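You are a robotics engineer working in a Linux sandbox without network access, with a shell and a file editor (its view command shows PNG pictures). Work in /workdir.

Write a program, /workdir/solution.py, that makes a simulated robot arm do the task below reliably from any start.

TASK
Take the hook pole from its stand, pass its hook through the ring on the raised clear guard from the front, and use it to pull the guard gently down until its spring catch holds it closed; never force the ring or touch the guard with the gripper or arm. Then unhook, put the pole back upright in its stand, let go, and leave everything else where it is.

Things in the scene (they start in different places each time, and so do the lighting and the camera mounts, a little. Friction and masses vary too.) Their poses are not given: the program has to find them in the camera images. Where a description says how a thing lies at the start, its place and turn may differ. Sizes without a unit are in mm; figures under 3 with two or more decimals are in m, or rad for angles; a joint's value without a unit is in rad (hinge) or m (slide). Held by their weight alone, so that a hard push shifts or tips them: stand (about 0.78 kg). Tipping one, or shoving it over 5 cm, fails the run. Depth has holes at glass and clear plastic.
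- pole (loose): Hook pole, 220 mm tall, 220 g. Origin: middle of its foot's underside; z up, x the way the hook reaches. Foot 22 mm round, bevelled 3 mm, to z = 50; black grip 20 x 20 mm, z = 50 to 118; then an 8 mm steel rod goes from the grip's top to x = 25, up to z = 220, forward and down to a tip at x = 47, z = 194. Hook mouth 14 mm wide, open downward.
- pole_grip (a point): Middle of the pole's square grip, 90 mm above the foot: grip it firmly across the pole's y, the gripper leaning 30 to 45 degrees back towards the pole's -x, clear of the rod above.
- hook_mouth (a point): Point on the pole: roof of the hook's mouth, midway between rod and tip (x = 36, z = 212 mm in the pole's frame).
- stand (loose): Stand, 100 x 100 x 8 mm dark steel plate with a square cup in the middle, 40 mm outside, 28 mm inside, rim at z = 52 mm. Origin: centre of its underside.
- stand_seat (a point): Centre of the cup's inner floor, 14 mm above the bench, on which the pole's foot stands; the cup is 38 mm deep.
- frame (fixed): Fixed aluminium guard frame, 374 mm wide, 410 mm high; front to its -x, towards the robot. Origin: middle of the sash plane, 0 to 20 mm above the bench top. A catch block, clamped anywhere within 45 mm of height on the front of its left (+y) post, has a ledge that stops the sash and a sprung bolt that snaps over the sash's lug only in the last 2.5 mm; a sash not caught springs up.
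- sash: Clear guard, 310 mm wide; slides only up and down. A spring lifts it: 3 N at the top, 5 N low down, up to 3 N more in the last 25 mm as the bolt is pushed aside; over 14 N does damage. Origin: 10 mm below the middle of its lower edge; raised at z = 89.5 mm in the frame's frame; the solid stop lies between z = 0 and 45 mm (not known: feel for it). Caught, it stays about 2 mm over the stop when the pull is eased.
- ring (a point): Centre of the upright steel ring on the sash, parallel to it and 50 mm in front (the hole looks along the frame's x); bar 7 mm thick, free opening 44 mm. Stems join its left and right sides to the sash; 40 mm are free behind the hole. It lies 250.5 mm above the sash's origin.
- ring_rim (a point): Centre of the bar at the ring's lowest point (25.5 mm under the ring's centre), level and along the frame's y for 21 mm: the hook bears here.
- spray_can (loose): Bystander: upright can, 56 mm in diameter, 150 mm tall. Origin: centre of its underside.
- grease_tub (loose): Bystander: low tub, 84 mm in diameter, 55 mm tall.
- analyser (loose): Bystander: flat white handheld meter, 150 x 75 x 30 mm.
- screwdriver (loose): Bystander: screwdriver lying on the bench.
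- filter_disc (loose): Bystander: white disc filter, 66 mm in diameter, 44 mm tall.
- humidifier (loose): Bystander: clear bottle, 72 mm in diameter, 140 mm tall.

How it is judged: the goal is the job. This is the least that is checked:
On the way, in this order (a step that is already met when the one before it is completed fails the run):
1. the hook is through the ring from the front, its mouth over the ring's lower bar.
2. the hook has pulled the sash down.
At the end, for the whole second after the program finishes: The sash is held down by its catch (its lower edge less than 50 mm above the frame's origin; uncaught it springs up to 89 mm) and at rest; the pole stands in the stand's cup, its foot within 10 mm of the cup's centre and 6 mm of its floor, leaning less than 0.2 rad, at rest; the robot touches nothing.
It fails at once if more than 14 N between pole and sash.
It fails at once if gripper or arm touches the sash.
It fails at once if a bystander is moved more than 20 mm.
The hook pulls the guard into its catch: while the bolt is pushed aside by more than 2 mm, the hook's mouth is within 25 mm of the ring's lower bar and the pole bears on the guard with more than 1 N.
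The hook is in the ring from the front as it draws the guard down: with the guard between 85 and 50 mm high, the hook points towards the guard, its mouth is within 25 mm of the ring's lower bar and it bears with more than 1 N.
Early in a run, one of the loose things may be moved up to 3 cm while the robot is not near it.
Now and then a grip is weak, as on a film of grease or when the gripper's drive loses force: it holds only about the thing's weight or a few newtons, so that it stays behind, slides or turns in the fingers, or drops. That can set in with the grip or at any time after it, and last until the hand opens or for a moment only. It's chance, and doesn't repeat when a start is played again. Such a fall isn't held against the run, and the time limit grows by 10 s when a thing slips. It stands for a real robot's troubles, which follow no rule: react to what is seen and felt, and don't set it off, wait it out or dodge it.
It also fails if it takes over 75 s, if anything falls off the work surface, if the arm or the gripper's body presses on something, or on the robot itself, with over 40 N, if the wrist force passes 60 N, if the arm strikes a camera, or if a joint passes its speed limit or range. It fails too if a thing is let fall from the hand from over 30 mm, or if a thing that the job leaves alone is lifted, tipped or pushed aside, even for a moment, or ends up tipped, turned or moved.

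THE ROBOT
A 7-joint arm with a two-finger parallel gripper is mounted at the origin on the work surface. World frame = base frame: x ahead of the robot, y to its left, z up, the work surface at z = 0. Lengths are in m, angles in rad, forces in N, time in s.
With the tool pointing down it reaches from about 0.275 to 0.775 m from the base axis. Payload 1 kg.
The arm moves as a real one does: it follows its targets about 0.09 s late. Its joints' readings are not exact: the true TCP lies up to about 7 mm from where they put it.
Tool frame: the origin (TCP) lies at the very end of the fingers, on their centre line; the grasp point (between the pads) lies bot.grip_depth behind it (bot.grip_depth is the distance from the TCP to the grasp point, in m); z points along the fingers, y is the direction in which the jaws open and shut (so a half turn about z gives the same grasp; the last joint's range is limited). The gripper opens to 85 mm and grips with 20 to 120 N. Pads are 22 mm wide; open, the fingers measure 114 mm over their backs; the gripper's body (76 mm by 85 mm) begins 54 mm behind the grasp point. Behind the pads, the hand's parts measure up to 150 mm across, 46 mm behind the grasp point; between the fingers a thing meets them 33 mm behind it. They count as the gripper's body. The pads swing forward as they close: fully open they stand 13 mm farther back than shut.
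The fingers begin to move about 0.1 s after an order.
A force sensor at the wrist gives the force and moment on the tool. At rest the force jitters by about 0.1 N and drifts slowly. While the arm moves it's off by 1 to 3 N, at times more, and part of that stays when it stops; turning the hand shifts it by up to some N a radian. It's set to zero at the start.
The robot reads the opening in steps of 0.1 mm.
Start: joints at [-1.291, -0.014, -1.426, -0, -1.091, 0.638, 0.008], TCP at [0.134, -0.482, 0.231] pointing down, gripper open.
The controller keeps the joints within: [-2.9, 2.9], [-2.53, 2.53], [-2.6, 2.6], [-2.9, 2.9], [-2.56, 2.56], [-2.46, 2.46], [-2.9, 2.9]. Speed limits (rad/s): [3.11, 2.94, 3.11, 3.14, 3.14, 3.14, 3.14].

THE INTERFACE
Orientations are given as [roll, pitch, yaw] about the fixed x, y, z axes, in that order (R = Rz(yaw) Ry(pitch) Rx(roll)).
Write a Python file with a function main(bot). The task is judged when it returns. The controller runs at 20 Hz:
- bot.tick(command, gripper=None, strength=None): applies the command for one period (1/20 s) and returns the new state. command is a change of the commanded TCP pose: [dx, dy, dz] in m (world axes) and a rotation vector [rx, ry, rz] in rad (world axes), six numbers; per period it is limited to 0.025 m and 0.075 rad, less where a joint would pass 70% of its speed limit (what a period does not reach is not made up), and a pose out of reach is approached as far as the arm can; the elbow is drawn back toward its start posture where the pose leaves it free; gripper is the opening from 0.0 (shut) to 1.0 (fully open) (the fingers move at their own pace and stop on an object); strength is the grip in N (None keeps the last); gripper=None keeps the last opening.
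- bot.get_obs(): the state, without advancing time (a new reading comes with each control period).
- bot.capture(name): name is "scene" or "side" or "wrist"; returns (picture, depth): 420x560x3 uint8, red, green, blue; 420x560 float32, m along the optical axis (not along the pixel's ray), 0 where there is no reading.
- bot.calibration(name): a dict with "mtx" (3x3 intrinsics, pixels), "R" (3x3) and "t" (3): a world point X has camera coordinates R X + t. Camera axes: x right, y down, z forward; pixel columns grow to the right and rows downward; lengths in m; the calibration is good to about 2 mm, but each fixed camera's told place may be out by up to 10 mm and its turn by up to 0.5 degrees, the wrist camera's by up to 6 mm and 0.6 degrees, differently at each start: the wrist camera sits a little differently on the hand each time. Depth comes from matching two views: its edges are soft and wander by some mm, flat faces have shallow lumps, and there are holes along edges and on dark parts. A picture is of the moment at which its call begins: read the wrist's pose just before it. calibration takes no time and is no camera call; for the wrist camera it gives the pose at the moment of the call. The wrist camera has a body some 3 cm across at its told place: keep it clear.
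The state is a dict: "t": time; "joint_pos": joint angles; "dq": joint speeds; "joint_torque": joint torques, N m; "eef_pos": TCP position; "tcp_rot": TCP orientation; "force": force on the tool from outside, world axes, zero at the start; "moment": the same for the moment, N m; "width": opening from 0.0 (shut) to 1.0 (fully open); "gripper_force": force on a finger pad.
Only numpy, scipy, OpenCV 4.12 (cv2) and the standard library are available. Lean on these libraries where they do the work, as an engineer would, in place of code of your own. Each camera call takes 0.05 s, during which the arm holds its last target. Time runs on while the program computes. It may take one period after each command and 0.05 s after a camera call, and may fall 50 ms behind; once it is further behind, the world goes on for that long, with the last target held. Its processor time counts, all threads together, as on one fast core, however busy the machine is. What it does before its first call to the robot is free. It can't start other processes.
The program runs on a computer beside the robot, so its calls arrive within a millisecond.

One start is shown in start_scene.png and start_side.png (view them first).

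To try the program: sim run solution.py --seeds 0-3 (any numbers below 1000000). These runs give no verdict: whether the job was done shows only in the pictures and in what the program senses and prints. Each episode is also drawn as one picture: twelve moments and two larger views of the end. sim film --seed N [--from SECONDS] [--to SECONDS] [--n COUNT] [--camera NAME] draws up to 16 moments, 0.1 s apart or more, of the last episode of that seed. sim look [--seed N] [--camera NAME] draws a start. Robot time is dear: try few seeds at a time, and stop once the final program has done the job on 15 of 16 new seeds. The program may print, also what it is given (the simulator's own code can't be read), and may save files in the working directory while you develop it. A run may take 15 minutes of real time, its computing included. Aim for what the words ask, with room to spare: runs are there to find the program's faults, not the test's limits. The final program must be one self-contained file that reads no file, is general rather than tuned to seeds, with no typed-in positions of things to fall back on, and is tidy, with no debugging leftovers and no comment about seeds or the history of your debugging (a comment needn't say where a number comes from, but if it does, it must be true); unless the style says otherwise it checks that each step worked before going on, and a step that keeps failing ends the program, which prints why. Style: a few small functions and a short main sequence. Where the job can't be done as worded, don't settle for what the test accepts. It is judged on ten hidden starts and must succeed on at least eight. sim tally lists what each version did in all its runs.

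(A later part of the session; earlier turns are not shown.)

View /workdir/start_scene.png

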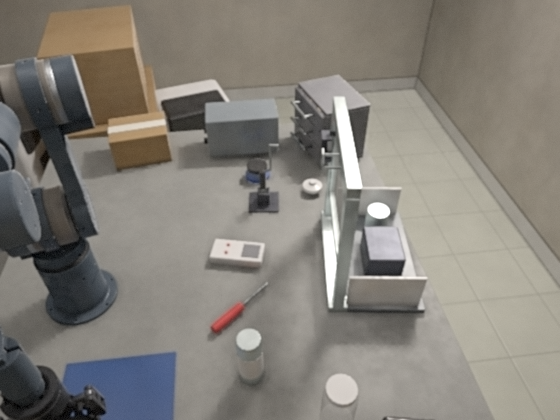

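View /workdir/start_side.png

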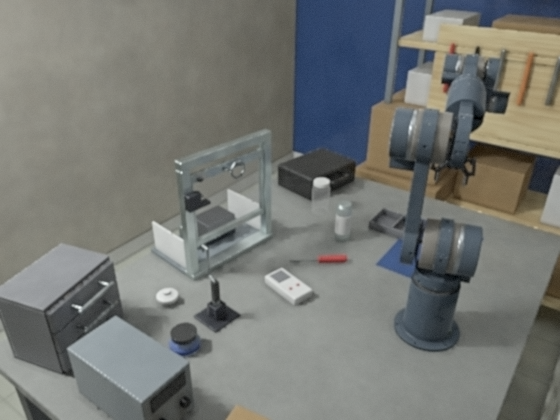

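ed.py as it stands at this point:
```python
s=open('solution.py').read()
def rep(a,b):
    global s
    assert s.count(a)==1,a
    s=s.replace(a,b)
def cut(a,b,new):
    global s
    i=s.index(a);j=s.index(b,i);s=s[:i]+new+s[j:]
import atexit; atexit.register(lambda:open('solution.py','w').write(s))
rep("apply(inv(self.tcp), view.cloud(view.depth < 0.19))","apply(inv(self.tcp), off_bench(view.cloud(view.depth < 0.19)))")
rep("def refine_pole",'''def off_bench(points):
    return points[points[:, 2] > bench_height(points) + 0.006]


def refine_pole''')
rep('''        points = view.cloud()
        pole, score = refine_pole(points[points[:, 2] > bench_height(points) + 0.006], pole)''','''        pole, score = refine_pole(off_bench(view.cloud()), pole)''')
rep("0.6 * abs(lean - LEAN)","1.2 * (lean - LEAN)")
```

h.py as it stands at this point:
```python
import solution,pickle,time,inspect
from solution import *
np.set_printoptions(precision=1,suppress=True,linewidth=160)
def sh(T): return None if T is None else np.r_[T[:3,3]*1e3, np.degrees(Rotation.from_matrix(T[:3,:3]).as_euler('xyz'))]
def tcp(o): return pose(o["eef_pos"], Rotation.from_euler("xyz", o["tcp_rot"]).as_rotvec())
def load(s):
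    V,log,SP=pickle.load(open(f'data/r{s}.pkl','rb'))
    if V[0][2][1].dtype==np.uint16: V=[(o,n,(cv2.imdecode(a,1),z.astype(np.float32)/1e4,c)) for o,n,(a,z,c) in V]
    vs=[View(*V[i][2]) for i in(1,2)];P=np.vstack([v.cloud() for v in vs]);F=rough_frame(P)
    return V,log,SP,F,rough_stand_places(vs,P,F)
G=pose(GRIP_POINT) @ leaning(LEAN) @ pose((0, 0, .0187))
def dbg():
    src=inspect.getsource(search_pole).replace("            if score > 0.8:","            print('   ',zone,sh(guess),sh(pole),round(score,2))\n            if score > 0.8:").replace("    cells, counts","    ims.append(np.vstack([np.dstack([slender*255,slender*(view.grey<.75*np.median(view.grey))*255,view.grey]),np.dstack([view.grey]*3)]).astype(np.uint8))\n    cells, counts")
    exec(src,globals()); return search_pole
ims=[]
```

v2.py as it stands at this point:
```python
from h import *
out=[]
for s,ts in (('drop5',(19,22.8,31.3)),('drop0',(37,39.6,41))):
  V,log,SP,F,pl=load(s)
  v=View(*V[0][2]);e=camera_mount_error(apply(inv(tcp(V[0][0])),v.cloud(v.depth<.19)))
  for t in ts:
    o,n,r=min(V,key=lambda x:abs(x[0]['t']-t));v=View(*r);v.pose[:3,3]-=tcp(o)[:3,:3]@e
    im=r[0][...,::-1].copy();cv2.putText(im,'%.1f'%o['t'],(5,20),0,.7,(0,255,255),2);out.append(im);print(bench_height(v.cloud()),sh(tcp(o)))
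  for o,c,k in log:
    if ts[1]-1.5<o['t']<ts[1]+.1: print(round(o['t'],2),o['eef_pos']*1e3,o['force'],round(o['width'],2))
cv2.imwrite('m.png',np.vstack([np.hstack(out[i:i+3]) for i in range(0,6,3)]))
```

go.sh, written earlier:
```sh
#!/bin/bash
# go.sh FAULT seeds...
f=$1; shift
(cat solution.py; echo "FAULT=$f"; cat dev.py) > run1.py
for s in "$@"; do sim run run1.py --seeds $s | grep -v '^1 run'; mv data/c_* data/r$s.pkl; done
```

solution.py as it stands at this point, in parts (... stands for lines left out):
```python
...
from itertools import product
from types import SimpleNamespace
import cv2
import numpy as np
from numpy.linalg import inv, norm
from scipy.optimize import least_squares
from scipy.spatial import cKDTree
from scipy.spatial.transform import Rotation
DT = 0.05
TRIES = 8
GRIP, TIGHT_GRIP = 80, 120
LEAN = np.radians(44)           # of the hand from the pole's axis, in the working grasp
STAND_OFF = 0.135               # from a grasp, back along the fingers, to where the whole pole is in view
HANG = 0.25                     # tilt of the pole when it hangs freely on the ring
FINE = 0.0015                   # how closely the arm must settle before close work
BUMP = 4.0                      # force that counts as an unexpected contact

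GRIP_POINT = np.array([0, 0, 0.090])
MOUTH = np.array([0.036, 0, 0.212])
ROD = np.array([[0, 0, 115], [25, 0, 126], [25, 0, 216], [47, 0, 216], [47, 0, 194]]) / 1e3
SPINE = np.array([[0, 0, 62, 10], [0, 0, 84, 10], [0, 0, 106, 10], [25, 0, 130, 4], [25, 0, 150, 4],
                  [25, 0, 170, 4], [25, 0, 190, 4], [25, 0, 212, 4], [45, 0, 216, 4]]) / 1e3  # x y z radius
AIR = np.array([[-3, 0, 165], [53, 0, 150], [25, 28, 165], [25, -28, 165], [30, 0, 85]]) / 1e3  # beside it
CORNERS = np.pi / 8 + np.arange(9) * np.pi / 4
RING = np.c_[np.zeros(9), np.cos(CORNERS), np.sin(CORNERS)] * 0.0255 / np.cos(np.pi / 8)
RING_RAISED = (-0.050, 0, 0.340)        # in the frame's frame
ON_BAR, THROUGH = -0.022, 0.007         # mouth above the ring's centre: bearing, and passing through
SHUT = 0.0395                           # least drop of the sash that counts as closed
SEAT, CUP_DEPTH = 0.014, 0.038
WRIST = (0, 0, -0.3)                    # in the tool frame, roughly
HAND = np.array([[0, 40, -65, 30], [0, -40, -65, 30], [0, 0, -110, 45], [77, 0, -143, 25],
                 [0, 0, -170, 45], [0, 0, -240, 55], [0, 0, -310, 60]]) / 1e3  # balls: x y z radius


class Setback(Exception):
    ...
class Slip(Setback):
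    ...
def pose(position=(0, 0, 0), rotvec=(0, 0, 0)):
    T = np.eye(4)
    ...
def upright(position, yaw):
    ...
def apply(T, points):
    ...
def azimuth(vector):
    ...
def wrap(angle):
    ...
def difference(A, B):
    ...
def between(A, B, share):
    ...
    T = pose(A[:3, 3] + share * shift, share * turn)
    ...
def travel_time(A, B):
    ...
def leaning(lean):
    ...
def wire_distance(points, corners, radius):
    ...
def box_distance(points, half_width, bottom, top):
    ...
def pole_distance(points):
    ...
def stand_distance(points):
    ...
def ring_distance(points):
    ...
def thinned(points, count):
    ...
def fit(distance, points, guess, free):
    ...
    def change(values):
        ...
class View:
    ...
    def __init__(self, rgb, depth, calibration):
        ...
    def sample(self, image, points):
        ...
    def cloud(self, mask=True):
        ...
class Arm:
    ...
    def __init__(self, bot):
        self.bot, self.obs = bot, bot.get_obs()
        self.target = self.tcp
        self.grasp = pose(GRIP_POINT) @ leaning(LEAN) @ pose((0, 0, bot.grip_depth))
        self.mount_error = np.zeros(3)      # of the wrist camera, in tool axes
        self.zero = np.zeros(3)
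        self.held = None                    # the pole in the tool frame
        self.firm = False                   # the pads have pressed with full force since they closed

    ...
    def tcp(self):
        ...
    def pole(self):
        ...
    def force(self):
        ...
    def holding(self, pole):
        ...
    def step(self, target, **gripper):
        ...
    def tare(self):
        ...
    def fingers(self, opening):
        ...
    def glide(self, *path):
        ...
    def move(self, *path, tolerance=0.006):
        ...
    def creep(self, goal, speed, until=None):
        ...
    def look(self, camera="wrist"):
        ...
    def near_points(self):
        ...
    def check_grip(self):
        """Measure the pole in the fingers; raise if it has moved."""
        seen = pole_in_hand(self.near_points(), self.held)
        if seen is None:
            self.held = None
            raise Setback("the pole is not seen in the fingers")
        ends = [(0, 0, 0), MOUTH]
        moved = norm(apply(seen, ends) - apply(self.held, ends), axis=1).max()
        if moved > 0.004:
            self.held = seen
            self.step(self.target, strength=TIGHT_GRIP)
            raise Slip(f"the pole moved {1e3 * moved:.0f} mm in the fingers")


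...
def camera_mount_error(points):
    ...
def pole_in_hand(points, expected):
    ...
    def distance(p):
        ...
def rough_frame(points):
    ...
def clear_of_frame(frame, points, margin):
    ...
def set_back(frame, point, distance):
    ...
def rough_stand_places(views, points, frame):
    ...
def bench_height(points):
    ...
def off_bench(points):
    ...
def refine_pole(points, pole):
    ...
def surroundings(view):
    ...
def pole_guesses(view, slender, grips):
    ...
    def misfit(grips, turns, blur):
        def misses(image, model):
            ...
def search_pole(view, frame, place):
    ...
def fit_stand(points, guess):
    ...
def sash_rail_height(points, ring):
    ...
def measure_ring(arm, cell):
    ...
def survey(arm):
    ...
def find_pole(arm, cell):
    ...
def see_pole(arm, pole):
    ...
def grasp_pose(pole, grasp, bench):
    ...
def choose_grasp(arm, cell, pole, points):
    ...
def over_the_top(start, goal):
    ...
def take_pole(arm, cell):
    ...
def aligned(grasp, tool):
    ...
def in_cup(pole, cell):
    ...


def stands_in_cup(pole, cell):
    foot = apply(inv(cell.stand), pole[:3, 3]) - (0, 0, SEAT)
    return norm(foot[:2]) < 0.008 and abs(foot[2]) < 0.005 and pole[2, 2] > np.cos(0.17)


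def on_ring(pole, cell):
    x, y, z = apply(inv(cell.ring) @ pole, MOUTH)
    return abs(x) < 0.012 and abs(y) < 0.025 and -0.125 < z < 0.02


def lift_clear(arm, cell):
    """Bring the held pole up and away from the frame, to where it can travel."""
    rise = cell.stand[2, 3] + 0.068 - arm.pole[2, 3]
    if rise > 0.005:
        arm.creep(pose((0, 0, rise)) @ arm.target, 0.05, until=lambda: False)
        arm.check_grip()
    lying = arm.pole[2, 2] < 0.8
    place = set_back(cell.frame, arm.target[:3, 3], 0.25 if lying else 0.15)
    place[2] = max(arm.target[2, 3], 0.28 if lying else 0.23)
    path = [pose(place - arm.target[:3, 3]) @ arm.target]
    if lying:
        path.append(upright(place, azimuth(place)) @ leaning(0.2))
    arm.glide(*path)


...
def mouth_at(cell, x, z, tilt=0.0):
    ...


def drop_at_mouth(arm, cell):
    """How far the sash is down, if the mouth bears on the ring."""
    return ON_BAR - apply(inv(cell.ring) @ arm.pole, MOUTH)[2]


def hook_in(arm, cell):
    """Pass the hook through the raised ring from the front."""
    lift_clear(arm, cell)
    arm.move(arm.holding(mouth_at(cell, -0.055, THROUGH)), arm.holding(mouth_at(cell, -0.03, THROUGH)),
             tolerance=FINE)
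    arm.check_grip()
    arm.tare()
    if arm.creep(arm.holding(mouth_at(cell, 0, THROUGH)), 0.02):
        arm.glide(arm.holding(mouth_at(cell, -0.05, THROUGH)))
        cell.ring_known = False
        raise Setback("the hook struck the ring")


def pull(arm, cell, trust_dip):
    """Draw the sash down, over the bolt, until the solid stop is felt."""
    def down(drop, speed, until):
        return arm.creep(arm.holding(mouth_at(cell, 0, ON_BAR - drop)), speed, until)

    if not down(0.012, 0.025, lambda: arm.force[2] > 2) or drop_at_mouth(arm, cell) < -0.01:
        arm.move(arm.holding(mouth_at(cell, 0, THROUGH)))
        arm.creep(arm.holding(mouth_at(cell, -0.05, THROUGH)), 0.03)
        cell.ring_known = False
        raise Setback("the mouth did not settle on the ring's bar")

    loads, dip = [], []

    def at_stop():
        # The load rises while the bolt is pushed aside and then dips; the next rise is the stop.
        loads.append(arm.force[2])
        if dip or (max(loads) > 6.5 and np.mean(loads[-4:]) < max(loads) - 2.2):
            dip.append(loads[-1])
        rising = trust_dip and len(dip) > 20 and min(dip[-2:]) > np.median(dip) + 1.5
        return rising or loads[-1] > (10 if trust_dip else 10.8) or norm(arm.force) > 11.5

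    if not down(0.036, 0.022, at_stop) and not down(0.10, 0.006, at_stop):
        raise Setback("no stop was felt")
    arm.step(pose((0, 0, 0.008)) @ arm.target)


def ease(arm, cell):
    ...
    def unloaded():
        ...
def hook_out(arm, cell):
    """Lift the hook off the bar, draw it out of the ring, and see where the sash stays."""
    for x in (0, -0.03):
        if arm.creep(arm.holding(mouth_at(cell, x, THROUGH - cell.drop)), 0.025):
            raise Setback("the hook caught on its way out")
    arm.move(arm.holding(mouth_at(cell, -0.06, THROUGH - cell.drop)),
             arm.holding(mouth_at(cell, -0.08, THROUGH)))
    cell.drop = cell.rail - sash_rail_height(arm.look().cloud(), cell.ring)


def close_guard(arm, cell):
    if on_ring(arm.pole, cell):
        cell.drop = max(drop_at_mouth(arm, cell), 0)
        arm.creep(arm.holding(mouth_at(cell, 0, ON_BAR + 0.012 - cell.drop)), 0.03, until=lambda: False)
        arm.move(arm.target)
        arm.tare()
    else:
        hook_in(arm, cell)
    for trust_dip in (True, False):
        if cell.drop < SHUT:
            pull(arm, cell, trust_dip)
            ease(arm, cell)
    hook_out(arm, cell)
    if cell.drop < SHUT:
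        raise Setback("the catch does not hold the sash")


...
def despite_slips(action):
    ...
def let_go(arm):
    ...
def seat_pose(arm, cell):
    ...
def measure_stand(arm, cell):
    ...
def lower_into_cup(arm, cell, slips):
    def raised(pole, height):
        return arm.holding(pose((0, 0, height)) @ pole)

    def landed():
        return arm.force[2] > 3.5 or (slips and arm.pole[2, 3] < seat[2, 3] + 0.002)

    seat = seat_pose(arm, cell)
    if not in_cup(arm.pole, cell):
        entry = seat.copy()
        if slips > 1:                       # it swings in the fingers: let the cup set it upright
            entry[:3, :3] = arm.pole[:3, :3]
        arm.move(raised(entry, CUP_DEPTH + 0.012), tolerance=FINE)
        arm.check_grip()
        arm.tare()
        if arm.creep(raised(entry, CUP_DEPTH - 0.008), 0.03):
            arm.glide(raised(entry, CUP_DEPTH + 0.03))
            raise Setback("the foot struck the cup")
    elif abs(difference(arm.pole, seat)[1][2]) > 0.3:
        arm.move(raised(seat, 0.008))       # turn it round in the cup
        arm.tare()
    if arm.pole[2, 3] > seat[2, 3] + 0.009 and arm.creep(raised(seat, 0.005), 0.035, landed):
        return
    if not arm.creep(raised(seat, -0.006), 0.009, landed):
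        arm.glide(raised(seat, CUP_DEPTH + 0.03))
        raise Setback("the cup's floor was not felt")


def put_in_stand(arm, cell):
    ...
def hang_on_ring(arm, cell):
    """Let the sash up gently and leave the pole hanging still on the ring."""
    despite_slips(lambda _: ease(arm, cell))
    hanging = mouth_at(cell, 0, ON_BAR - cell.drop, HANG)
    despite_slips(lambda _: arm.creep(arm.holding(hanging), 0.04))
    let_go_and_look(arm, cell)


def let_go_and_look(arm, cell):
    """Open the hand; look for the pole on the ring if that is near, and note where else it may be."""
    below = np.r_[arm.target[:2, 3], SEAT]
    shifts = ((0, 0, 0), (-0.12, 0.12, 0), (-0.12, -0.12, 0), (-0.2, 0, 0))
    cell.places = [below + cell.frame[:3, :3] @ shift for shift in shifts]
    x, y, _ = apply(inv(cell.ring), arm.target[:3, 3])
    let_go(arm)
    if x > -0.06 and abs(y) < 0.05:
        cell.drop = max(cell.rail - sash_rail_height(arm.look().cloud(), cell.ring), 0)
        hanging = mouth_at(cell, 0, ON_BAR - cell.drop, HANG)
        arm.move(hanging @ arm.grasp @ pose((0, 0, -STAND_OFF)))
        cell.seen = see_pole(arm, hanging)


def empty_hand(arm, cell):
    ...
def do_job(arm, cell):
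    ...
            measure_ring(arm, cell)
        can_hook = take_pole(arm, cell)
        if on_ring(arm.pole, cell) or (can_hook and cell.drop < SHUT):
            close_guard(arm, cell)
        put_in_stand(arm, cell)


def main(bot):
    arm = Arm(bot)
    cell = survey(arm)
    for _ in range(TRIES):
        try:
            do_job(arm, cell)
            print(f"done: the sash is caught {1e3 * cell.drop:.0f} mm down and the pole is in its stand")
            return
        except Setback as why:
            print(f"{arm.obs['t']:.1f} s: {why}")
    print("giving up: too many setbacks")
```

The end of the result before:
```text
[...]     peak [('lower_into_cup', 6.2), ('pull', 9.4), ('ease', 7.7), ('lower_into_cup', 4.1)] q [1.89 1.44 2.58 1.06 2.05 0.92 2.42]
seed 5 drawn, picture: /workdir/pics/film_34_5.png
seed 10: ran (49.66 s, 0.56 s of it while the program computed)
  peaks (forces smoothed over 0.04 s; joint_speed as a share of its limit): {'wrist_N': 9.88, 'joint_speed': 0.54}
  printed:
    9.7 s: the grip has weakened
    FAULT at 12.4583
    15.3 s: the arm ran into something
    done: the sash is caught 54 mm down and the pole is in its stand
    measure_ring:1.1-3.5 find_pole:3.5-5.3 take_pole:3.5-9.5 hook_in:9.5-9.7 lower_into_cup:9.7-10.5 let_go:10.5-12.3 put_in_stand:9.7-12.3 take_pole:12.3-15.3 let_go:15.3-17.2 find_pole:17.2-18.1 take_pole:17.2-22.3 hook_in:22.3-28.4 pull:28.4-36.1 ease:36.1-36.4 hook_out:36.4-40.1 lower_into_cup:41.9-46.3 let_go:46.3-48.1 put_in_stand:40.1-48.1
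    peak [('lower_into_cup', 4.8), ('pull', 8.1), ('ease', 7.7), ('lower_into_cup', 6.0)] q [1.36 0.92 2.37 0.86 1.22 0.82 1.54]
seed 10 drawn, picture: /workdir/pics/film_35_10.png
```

```bash
cd /workdir; cat ed0.py - > ed.py <<'E'
rep("SHUT = 0.0395                           # least drop of the sash that counts as closed","SHUT = 0.03                             # a sash that stays this far down by itself is caught")
rep("self.held = seen\n            self.step","self.held, self.firm = seen, False\n            self.step")
rep("# the pads have pressed with full force since they closed","# no sign of a weak grip since the fingers closed")
rep("(slips and arm.pole[2, 3] < seat[2, 3] + 0.002)","(not arm.firm and arm.pole[2, 3] < seat[2, 3] + 0.002)")
rep('''0.009, landed):
''','''0.009, landed):
        arm.check_grip()
''')
rep('''def on_ring(pole, cell):
    x, y, z = apply(inv(cell.ring) @ pole, MOUTH)
    return abs(x) < 0.012 and''','''def on_ring(pole, cell, within=0.012):
    x, y, z = apply(inv(cell.ring) @ pole, MOUTH)
    return abs(x) < within and''')
rep('''    rise = cell.stand[2, 3] + 0.068''','''    if on_ring(arm.pole, cell, within=0.028):
        arm.creep(pose(-0.03 * cell.ring[:3, 0]) @ arm.target, 0.03)
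    rise = cell.stand[2, 3] + 0.068''')
rep("def hook_in",'''def drop_seen(arm, cell):
    return max(cell.rail - sash_rail_height(arm.look().cloud(), cell.ring), 0)


def hook_in''')
cut("def pull(","def ease",'''def pull(arm, cell, first_try):
    """Draw the sash down, over the bolt, until the solid stop is felt."""
    loads, dip = [], []

    def down(drop, speed, until):
        return arm.creep(arm.holding(mouth_at(cell, 0, ON_BAR - drop)), speed, until)

    def at_bolt():
        return norm(arm.force) > 6

    def at_stop():
        # The load rises while the bolt is pushed aside and then dips; the next rise is the stop.
        loads.append(arm.force[2])
        if dip or (max(loads) > 6.5 and np.mean(loads[-4:]) < max(loads) - 2.2):
            dip.append(loads[-1])
        if first_try and len(dip) > 20 and min(dip[-2:]) > np.median(dip) + 1.5:
            return True
        return norm(arm.force) > (MAX_PULL - 0.5 if first_try else MAX_PULL)

    down(0.012, 0.025, at_bolt)
    if abs(drop_seen(arm, cell) - drop_at_mouth(arm, cell)) > 0.007:
        arm.move(arm.holding(mouth_at(cell, 0, THROUGH)))
        arm.creep(arm.holding(mouth_at(cell, -0.05, THROUGH)), 0.03)
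        cell.ring_known = False
        raise Setback("the mouth did not settle on the ring's bar")
    if not down(0.025, 0.022, at_bolt):
        down(0.08, 0.014, at_bolt)
    if not down(0.10, 0.006, at_stop):
        raise Setback("no stop was felt")
    arm.step(pose((0, 0, 0.008)) @ arm.target)      # crisply, so that the joints reverse together


''')
rep("BUMP = 4.0 ","MAX_PULL = 11.3\nBUMP = 4.0 ")
rep("for trust_dip in","for first_try in");rep("pull(arm, cell, trust_dip)","pull(arm, cell, first_try)")
rep("cell.drop = cell.rail - sash_rail_height(arm.look().cloud(), cell.ring)","cell.drop = drop_seen(arm, cell)")
rep("cell.drop = max(cell.rail - sash_rail_height(arm.look().cloud(), cell.ring), 0)","cell.drop = drop_seen(arm, cell)")
cut("    hanging = mouth_at(cell, 0, ON_BAR - cell.drop, HANG)\n    despite","    let_go_and_look",'''    over_bar = mouth_at(cell, 0, ON_BAR - drop_at_mouth(arm, cell))
    hanging = mouth_at(cell, 0, ON_BAR - drop_seen(arm, cell), HANG)
    for pole in (over_bar, hanging):
        despite_slips(lambda _: arm.creep(arm.holding(pole), 0.04))
''')
cut("def main(bot)",'    print("giving up','''def main(bot):
    arm, cell = Arm(bot), None
    for _ in range(TRIES):
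        try:
            cell = cell or survey(arm)
            do_job(arm, cell)
            print(f"done: the sash is caught {1e3 * cell.drop:.0f} mm down and the pole is in its stand")
            return
        except Setback as why:
            print(f"{arm.obs['t']:.1f} s: {why}")
''')
E
python3 ed.py; ./go.sh "('hook_in',4.5,0.5,0.35)" 11;  ./go.sh None 9 100 101 102
```

```text
seed 11: ran (56.48 s, 0.43 s of it while the program computed)
  peaks (forces smoothed over 0.04 s; joint_speed as a share of its limit): {'wrist_N': 5.79, 'joint_speed': 0.7}
  printed:
    FAULT at 20.8333
    21.0 s: the grip has weakened
    the pole moved 54 mm in the fingers
    the pole moved 9 mm in the fingers
    the pole moved 15 mm in the fingers
    the pole moved 7 mm in the fingers
    the pole moved 5 mm in the fingers
    done: the sash is caught 64 mm down and the pole is in its stand
    measure_ring:1.1-3.5 find_pole:3.5-5.0 take_pole:3.5-9.2 hook_in:9.2-16.3 pull:16.3-21.0 ease:21.0-21.5 ease:21.5-22.0 ease:22.0-22.0 let_go:24.7-26.5 hang_on_ring:21.0-27.3 take_pole:27.3-31.0 pull:33.1-41.5 ease:41.5-41.7 hook_out:41.7-45.5 lower_into_cup:48.4-52.8 let_go:52.8-54.9 put_in_stand:45.5-54.9
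    peak [('pull', 6.6), ('ease', 3.5), ('ease', 3.8), ('ease', 0.5), ('pull', 8.9), ('ease', 7.7), ('lower_into_cup', 6.8)] q [1.29 1.29 2.49 1.05 1.57 0.82 1.29]
seed 11 drawn, picture: /workdir/pics/film_36_11.png
seed 9: ran (36.87 s, 0.32 s of it while the program computed)
  peaks (forces smoothed over 0.04 s; joint_speed as a share of its limit): {'wrist_N': 6.47, 'joint_speed': 0.48}
  printed:
    done: the sash is caught 55 mm down and the pole is in its stand
    measure_ring:1.1-3.4 find_pole:3.4-4.3 take_pole:3.4-8.7 hook_in:8.7-14.5 pull:14.5-23.2 ease:23.2-23.5 hook_out:23.5-27.3 lower_into_cup:28.5-33.6 let_go:33.6-35.4 put_in_stand:27.3-35.4
    peak [('pull', 8.5), ('ease', 7.2), ('lower_into_cup', 5.2)] q [1.29 0.73 2.24 0.71 1.22 0.82 1.07]
seed 9 drawn, picture: /workdir/pics/film_37_9.png
seed 100: ran (42.42 s, 0.42 s of it while the program computed)
  peaks (forces smoothed over 0.04 s; joint_speed as a share of its limit): {'wrist_N': 5.97, 'joint_speed': 0.68}
  printed:
    done: the sash is caught 65 mm down and the pole is in its stand
    measure_ring:1.1-3.6 find_pole:3.6-5.3 take_pole:3.6-9.6 hook_in:9.6-17.8 pull:17.8-27.3 ease:27.3-27.6 hook_out:27.6-31.4 lower_into_cup:34.9-39.1 let_go:39.1-40.8 put_in_stand:31.4-40.9
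    peak [('pull', 7.8), ('ease', 6.6), ('lower_into_cup', 4.9)] q [1.29 1.12 2.45 0.84 1.38 0.82 1.61]
seed 100 drawn, picture: /workdir/pics/film_38_100.png
seed 101: ran (41.4 s, 0.3 s of it while the program computed)
  peaks (forces smoothed over 0.04 s; joint_speed as a share of its limit): {'wrist_N': 6.02, 'joint_speed': 0.71}
  printed:
    done: the sash is caught 71 mm down and the pole is in its stand
    measure_ring:1.1-3.4 find_pole:3.4-5.5 take_pole:3.4-9.6 hook_in:9.6-16.0 pull:16.0-26.1 ease:26.1-26.4 hook_out:26.4-30.2 lower_into_cup:32.5-37.8 let_go:37.8-39.9 put_in_stand:30.2-39.9
    peak [('pull', 8.6), ('ease', 7.3), ('lower_into_cup', 5.6)] q [1.47 1.37 2.54 0.8  1.75 0.82 1.51]
seed 101 drawn, picture: /workdir/pics/film_39_101.png
seed 102: ran (39.66 s, 0.31 s of it while the program computed)
  peaks (forces smoothed over 0.04 s; joint_speed as a share of its limit): {'wrist_N': 6.79, 'joint_speed': 0.56}
  printed:
    done: the sash is caught 79 mm down and the pole is in its stand
    measure_ring:1.1-3.5 find_pole:3.5-5.2 take_pole:3.5-9.3 hook_in:9.3-15.2 pull:15.2-26.0 ease:26.0-26.2 hook_out:26.2-30.1 lower_into_cup:31.7-36.1 let_go:36.1-38.1 put_in_stand:30.1-38.2
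    peak [('pull', 8.3), ('ease', 7.7), ('lower_into_cup', 5.7)] q [1.35 1.36 2.54 0.71 1.61 0.82 1.12]
seed 102 drawn, picture: /workdir/pics/film_40_102.png
```

```bash
cd /workdir; cat > v2.py <<'E'
from h import *
im=np.full((1600,2000,3),255,np.uint8)
for j,s in enumerate((9,100,101,102)):
  V,log,SP,F,pl=load(s)
  t=np.array([o['t'] for o,_,_ in log]);f=np.array([o['force'] for o,_,_ in log]);f-=[x for x in SP if x[0]=='pull'][0][3]
  for g in range(-4,11,2): cv2.line(im,(0,280+400*j-g*25),(2000,280+400*j-g*25),(220,220,220) if g else 0)
  for k,col in enumerate([(0,0,255),(0,160,0),(255,0,0)]): cv2.polylines(im,[np.int32(np.c_[(t-7)*57,280+400*j-f[:,k]*25])],0,col)
  for n,a,b,z in SP: cv2.putText(im,n,(int((b-7)*57),20+400*j+15*(len(n)%3)),0,.5,0);cv2.line(im,(int((b-7)*57),400*j),(int((b-7)*57),400*j+380),(150,150,150))
cv2.imwrite('m.png',im)
E
python3 v2.py; sim film --seed 102 --from 14 --to 39 --n 12 --camera side; cat solution.py | sed -n '1,50p;170,330p'; awk 'length>112' solution.py; wc -l solution.py
```

View /workdir/m.png

View /workdir/pics/film_40_102.png

```text
picture: /workdir/pics/part_1_102.png
"""Close a sprung guard with a hook pole, and put the pole back in its stand.

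The fixed cameras give the rough places of the frame and the stand. The wrist camera fits shape
models to the ring, the stand and the pole, and watches the pole in the fingers. Every move that
can meet something is slow and guarded by the wrist force. Poses are 4x4 matrices; units m, rad, N.
"""
from itertools import product
from types import SimpleNamespace

import cv2
import numpy as np
from numpy.linalg import inv, norm
from scipy.optimize import least_squares
from scipy.spatial import cKDTree
from scipy.spatial.transform import Rotation

DT = 0.05
TRIES = 8
GRIP, TIGHT_GRIP = 80, 120
LEAN = np.radians(44)           # of the hand from the pole's axis, in the working grasp
STAND_OFF = 0.135               # from a grasp, back along the fingers, to where the whole pole is in view
HANG = 0.25                     # tilt of the pole when it hangs freely on the ring
FINE = 0.0015                   # how closely the arm must settle before close work
MAX_PULL = 11.3
BUMP = 4.0                      # force that counts as an unexpected contact

GRIP_POINT = np.array([0, 0, 0.090])
MOUTH = np.array([0.036, 0, 0.212])
ROD = np.array([[0, 0, 115], [25, 0, 126], [25, 0, 216], [47, 0, 216], [47, 0, 194]]) / 1e3
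SPINE = np.array([[0, 0, 62, 10], [0, 0, 84, 10], [0, 0, 106, 10], [25, 0, 130, 4], [25, 0, 150, 4],
                  [25, 0, 170, 4], [25, 0, 190, 4], [25, 0, 212, 4], [45, 0, 216, 4]]) / 1e3  # x y z radius
AIR = np.array([[-3, 0, 165], [53, 0, 150], [25, 28, 165], [25, -28, 165], [30, 0, 85]]) / 1e3  # beside it
CORNERS = np.pi / 8 + np.arange(9) * np.pi / 4
RING = np.c_[np.zeros(9), np.cos(CORNERS), np.sin(CORNERS)] * 0.0255 / np.cos(np.pi / 8)
RING_RAISED = (-0.050, 0, 0.340)        # in the frame's frame
ON_BAR, THROUGH = -0.022, 0.007         # mouth above the ring's centre: bearing, and passing through
SHUT = 0.03                             # a sash that stays this far down by itself is caught
SEAT, CUP_DEPTH = 0.014, 0.038
WRIST = (0, 0, -0.3)                    # in the tool frame, roughly
HAND = np.array([[0, 40, -65, 30], [0, -40, -65, 30], [0, 0, -110, 45], [77, 0, -143, 25],
                 [0, 0, -170, 45], [0, 0, -240, 55], [0, 0, -310, 60]]) / 1e3  # balls: x y z radius


class Setback(Exception):
    """A step did not work; the job can be taken up again from a fresh grip."""


class Slip(Setback):
    """The pole is still in the fingers, but it has moved or the grip has weakened."""

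        v, u = np.nonzero((self.depth > 0) & mask)
        rays = np.c_[(np.c_[u, v] - self.centre) / self.focal, np.ones(len(u))]
        return apply(self.pose, rays * self.depth[v, u, None])


class Arm:
    """Motion, force and camera access, and the pose of the pole in the hand."""

    def __init__(self, bot):
        self.bot, self.obs = bot, bot.get_obs()
        self.target = self.tcp
        self.grasp = pose(GRIP_POINT) @ leaning(LEAN) @ pose((0, 0, bot.grip_depth))
        self.mount_error = np.zeros(3)      # of the wrist camera, in tool axes
        self.zero = np.zeros(3)
        self.held = None                    # the pole in the tool frame
        self.firm = False                   # no sign of a weak grip since the fingers closed

    @property
    def tcp(self):
        return pose(self.obs["eef_pos"], Rotation.from_euler("xyz", self.obs["tcp_rot"]).as_rotvec())

    @property
    def pole(self):
        return self.tcp @ self.held

    @property
    def force(self):
        return self.obs["force"] - self.zero

    def holding(self, pole):
        """The tool pose that puts the held pole at the given pose."""
        return pole @ inv(self.held)

    def step(self, target, **gripper):
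        self.obs = self.bot.tick(np.concatenate(difference(self.target, target)), **gripper)
        self.target = target
        if self.held is None:
            return
        if self.obs["width"] < 0.15:
            self.held = None
            raise Setback("the pole has left the fingers")
        if self.firm and self.obs["gripper_force"] < 0.75 * GRIP:
            self.firm = False
            raise Slip("the grip has weakened")

    def tare(self):
        readings = []
        for _ in range(4):
            self.step(self.target)
            readings.append(self.obs["force"])
        self.zero = np.mean(readings, 0)

    def fingers(self, opening):
        """Open or close the fingers and wait until they stop."""
        self.held, self.firm = None, True
        for tick in range(40):
            before = self.obs["width"]
            self.step(self.target, gripper=opening, strength=GRIP)
            if tick > 5 and abs(self.obs["width"] - before) < 0.002:
                break

    def glide(self, *path):
        """Move smoothly through free space along the poses, rounding the corners."""
        start, force = self.target, self.obs["force"]
        spans = np.array([travel_time(A, B) for A, B in zip((start, *path), path)])
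        begins = np.cumsum(np.r_[0, spans[:-1] - 0.3 * np.minimum(spans[:-1], spans[1:])])
        trail = [start]
        for time in np.arange(0, begins[-1] + spans[-1], DT) + DT:
            target = start
            for goal, share in zip(path, np.clip((time - begins) / spans, 0, 1)):
                target = between(target, goal, (1 - np.cos(np.pi * share)) / 2)
            self.step(target)
            trail.append(target)
            if norm(self.obs["force"] - force) > 12 + 3 * norm(difference(start, target)[1]):
                for target in trail[:-8:-1]:
                    self.step(target)
                raise Setback("the arm ran into something")

    def move(self, *path, tolerance=0.006):
        """Glide along the poses and settle at the last."""
        self.glide(*path)
        goal = path[-1]
        for _ in range(3):
            for tick in range(16):
                before = self.obs["eef_pos"]
                self.step(goal)
                shift, turn = map(norm, difference(self.tcp, goal))
                if tick > 1 and shift < tolerance and norm(self.obs["eef_pos"] - before) < 0.0004:
                    break
            if shift < tolerance + 0.002 and turn < 0.025:
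                return
            self.target = self.tcp          # part of a command was not carried out
            self.glide(goal)
        raise Setback("the arm does not reach its goal")

    def creep(self, goal, speed, until=None):
        """Move slowly, watching the pole. True if `until` (by default a bump) ended the move."""
        start = self.target
        shift, turn = map(norm, difference(start, goal))
        ticks = int(max(shift, 0.15 * turn) / speed / DT) + 1
        for tick in range(1, ticks + 4):
            self.step(between(start, goal, min(tick / ticks, 1)))
            if until() if until else norm(self.force) > BUMP:
                return True
            if self.held is not None and tick % 8 == 0:
                self.check_grip()
        return False

    def look(self, camera="wrist"):
        self.obs = self.bot.get_obs()
        calibration = self.bot.calibration(camera)
        view = View(*self.bot.capture(camera), calibration)
        if camera == "wrist":
            view.pose[:3, 3] -= self.tcp[:3, :3] @ self.mount_error
        return view

    def near_points(self):
        """What the wrist camera sees close to the hand, in the tool frame."""
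        view = self.look()
        return apply(inv(self.tcp), off_bench(view.cloud(view.depth < 0.19)))

    def check_grip(self):
        """Measure the pole in the fingers; raise if it has moved."""
        seen = pole_in_hand(self.near_points(), self.held)
        if seen is None:
            self.held = None
            raise Setback("the pole is not seen in the fingers")
        ends = [(0, 0, 0), MOUTH]
        moved = norm(apply(seen, ends) - apply(self.held, ends), axis=1).max()
        if moved > 0.004:
            self.held, self.firm = seen, False
            self.step(self.target, strength=TIGHT_GRIP)
            raise Slip(f"the pole moved {1e3 * moved:.0f} mm in the fingers")


# ---------------------------------------------------------------- perception

def camera_mount_error(points):
    """How far the open pads appear from where they are."""
    x, y, z = points.T
    pads = (abs(x) < 0.025) & (abs(z + 0.025) < 0.02) & (abs(abs(y) - 0.045) < 0.012)
    faces = pads & (abs(x) < 0.008) & (abs(z + 0.028) < 0.01)
    middle = np.mean([np.median(y[faces & (y * side > 0)]) for side in (1, -1)])
    return np.array([np.percentile(x[pads], 85) - 0.011, middle, np.percentile(z[pads], 98) + 0.013])


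def pole_in_hand(points, expected):
    """The pole in the tool frame, or None. Between the pads it can only slide and turn."""
    x, y, z = abs(points[:, 0]), abs(points[:, 1]), points[:, 2]
    hand = ((x < 0.03) & (y > 0.008)) | ((x < 0.045) & (z < -0.048))
    points = thinned(points[~hand], 1500)

    def distance(p):
        return pole_distance(apply(inv(expected), p))

    points = points[(abs(points[:, 1]) < 0.008) | (distance(points) < 0.015)]
    change, support = fit(distance, points, np.eye(4), (0, 2, 4))
    if 0 < support < 0.8:
        starts = [pose(rotvec=(0, turn, 0)) @ pose(slide * expected[:3, 2])
                  for turn, slide in product(np.arange(-0.8, 0.9, 0.2), np.arange(-0.045, 0.07, 0.015))]
        few = thinned(points, 60)
            seen, own = view.sample(image, grips[..., None, :] + (model - SPINE[1, :3]) @ turns.swapaxes(-1, -2))
    cells, counts = np.unique(np.rint(dark[clear_of_frame(frame, dark, 0.02)] / 0.012), axis=0, return_counts=True)
884 solution.py
```

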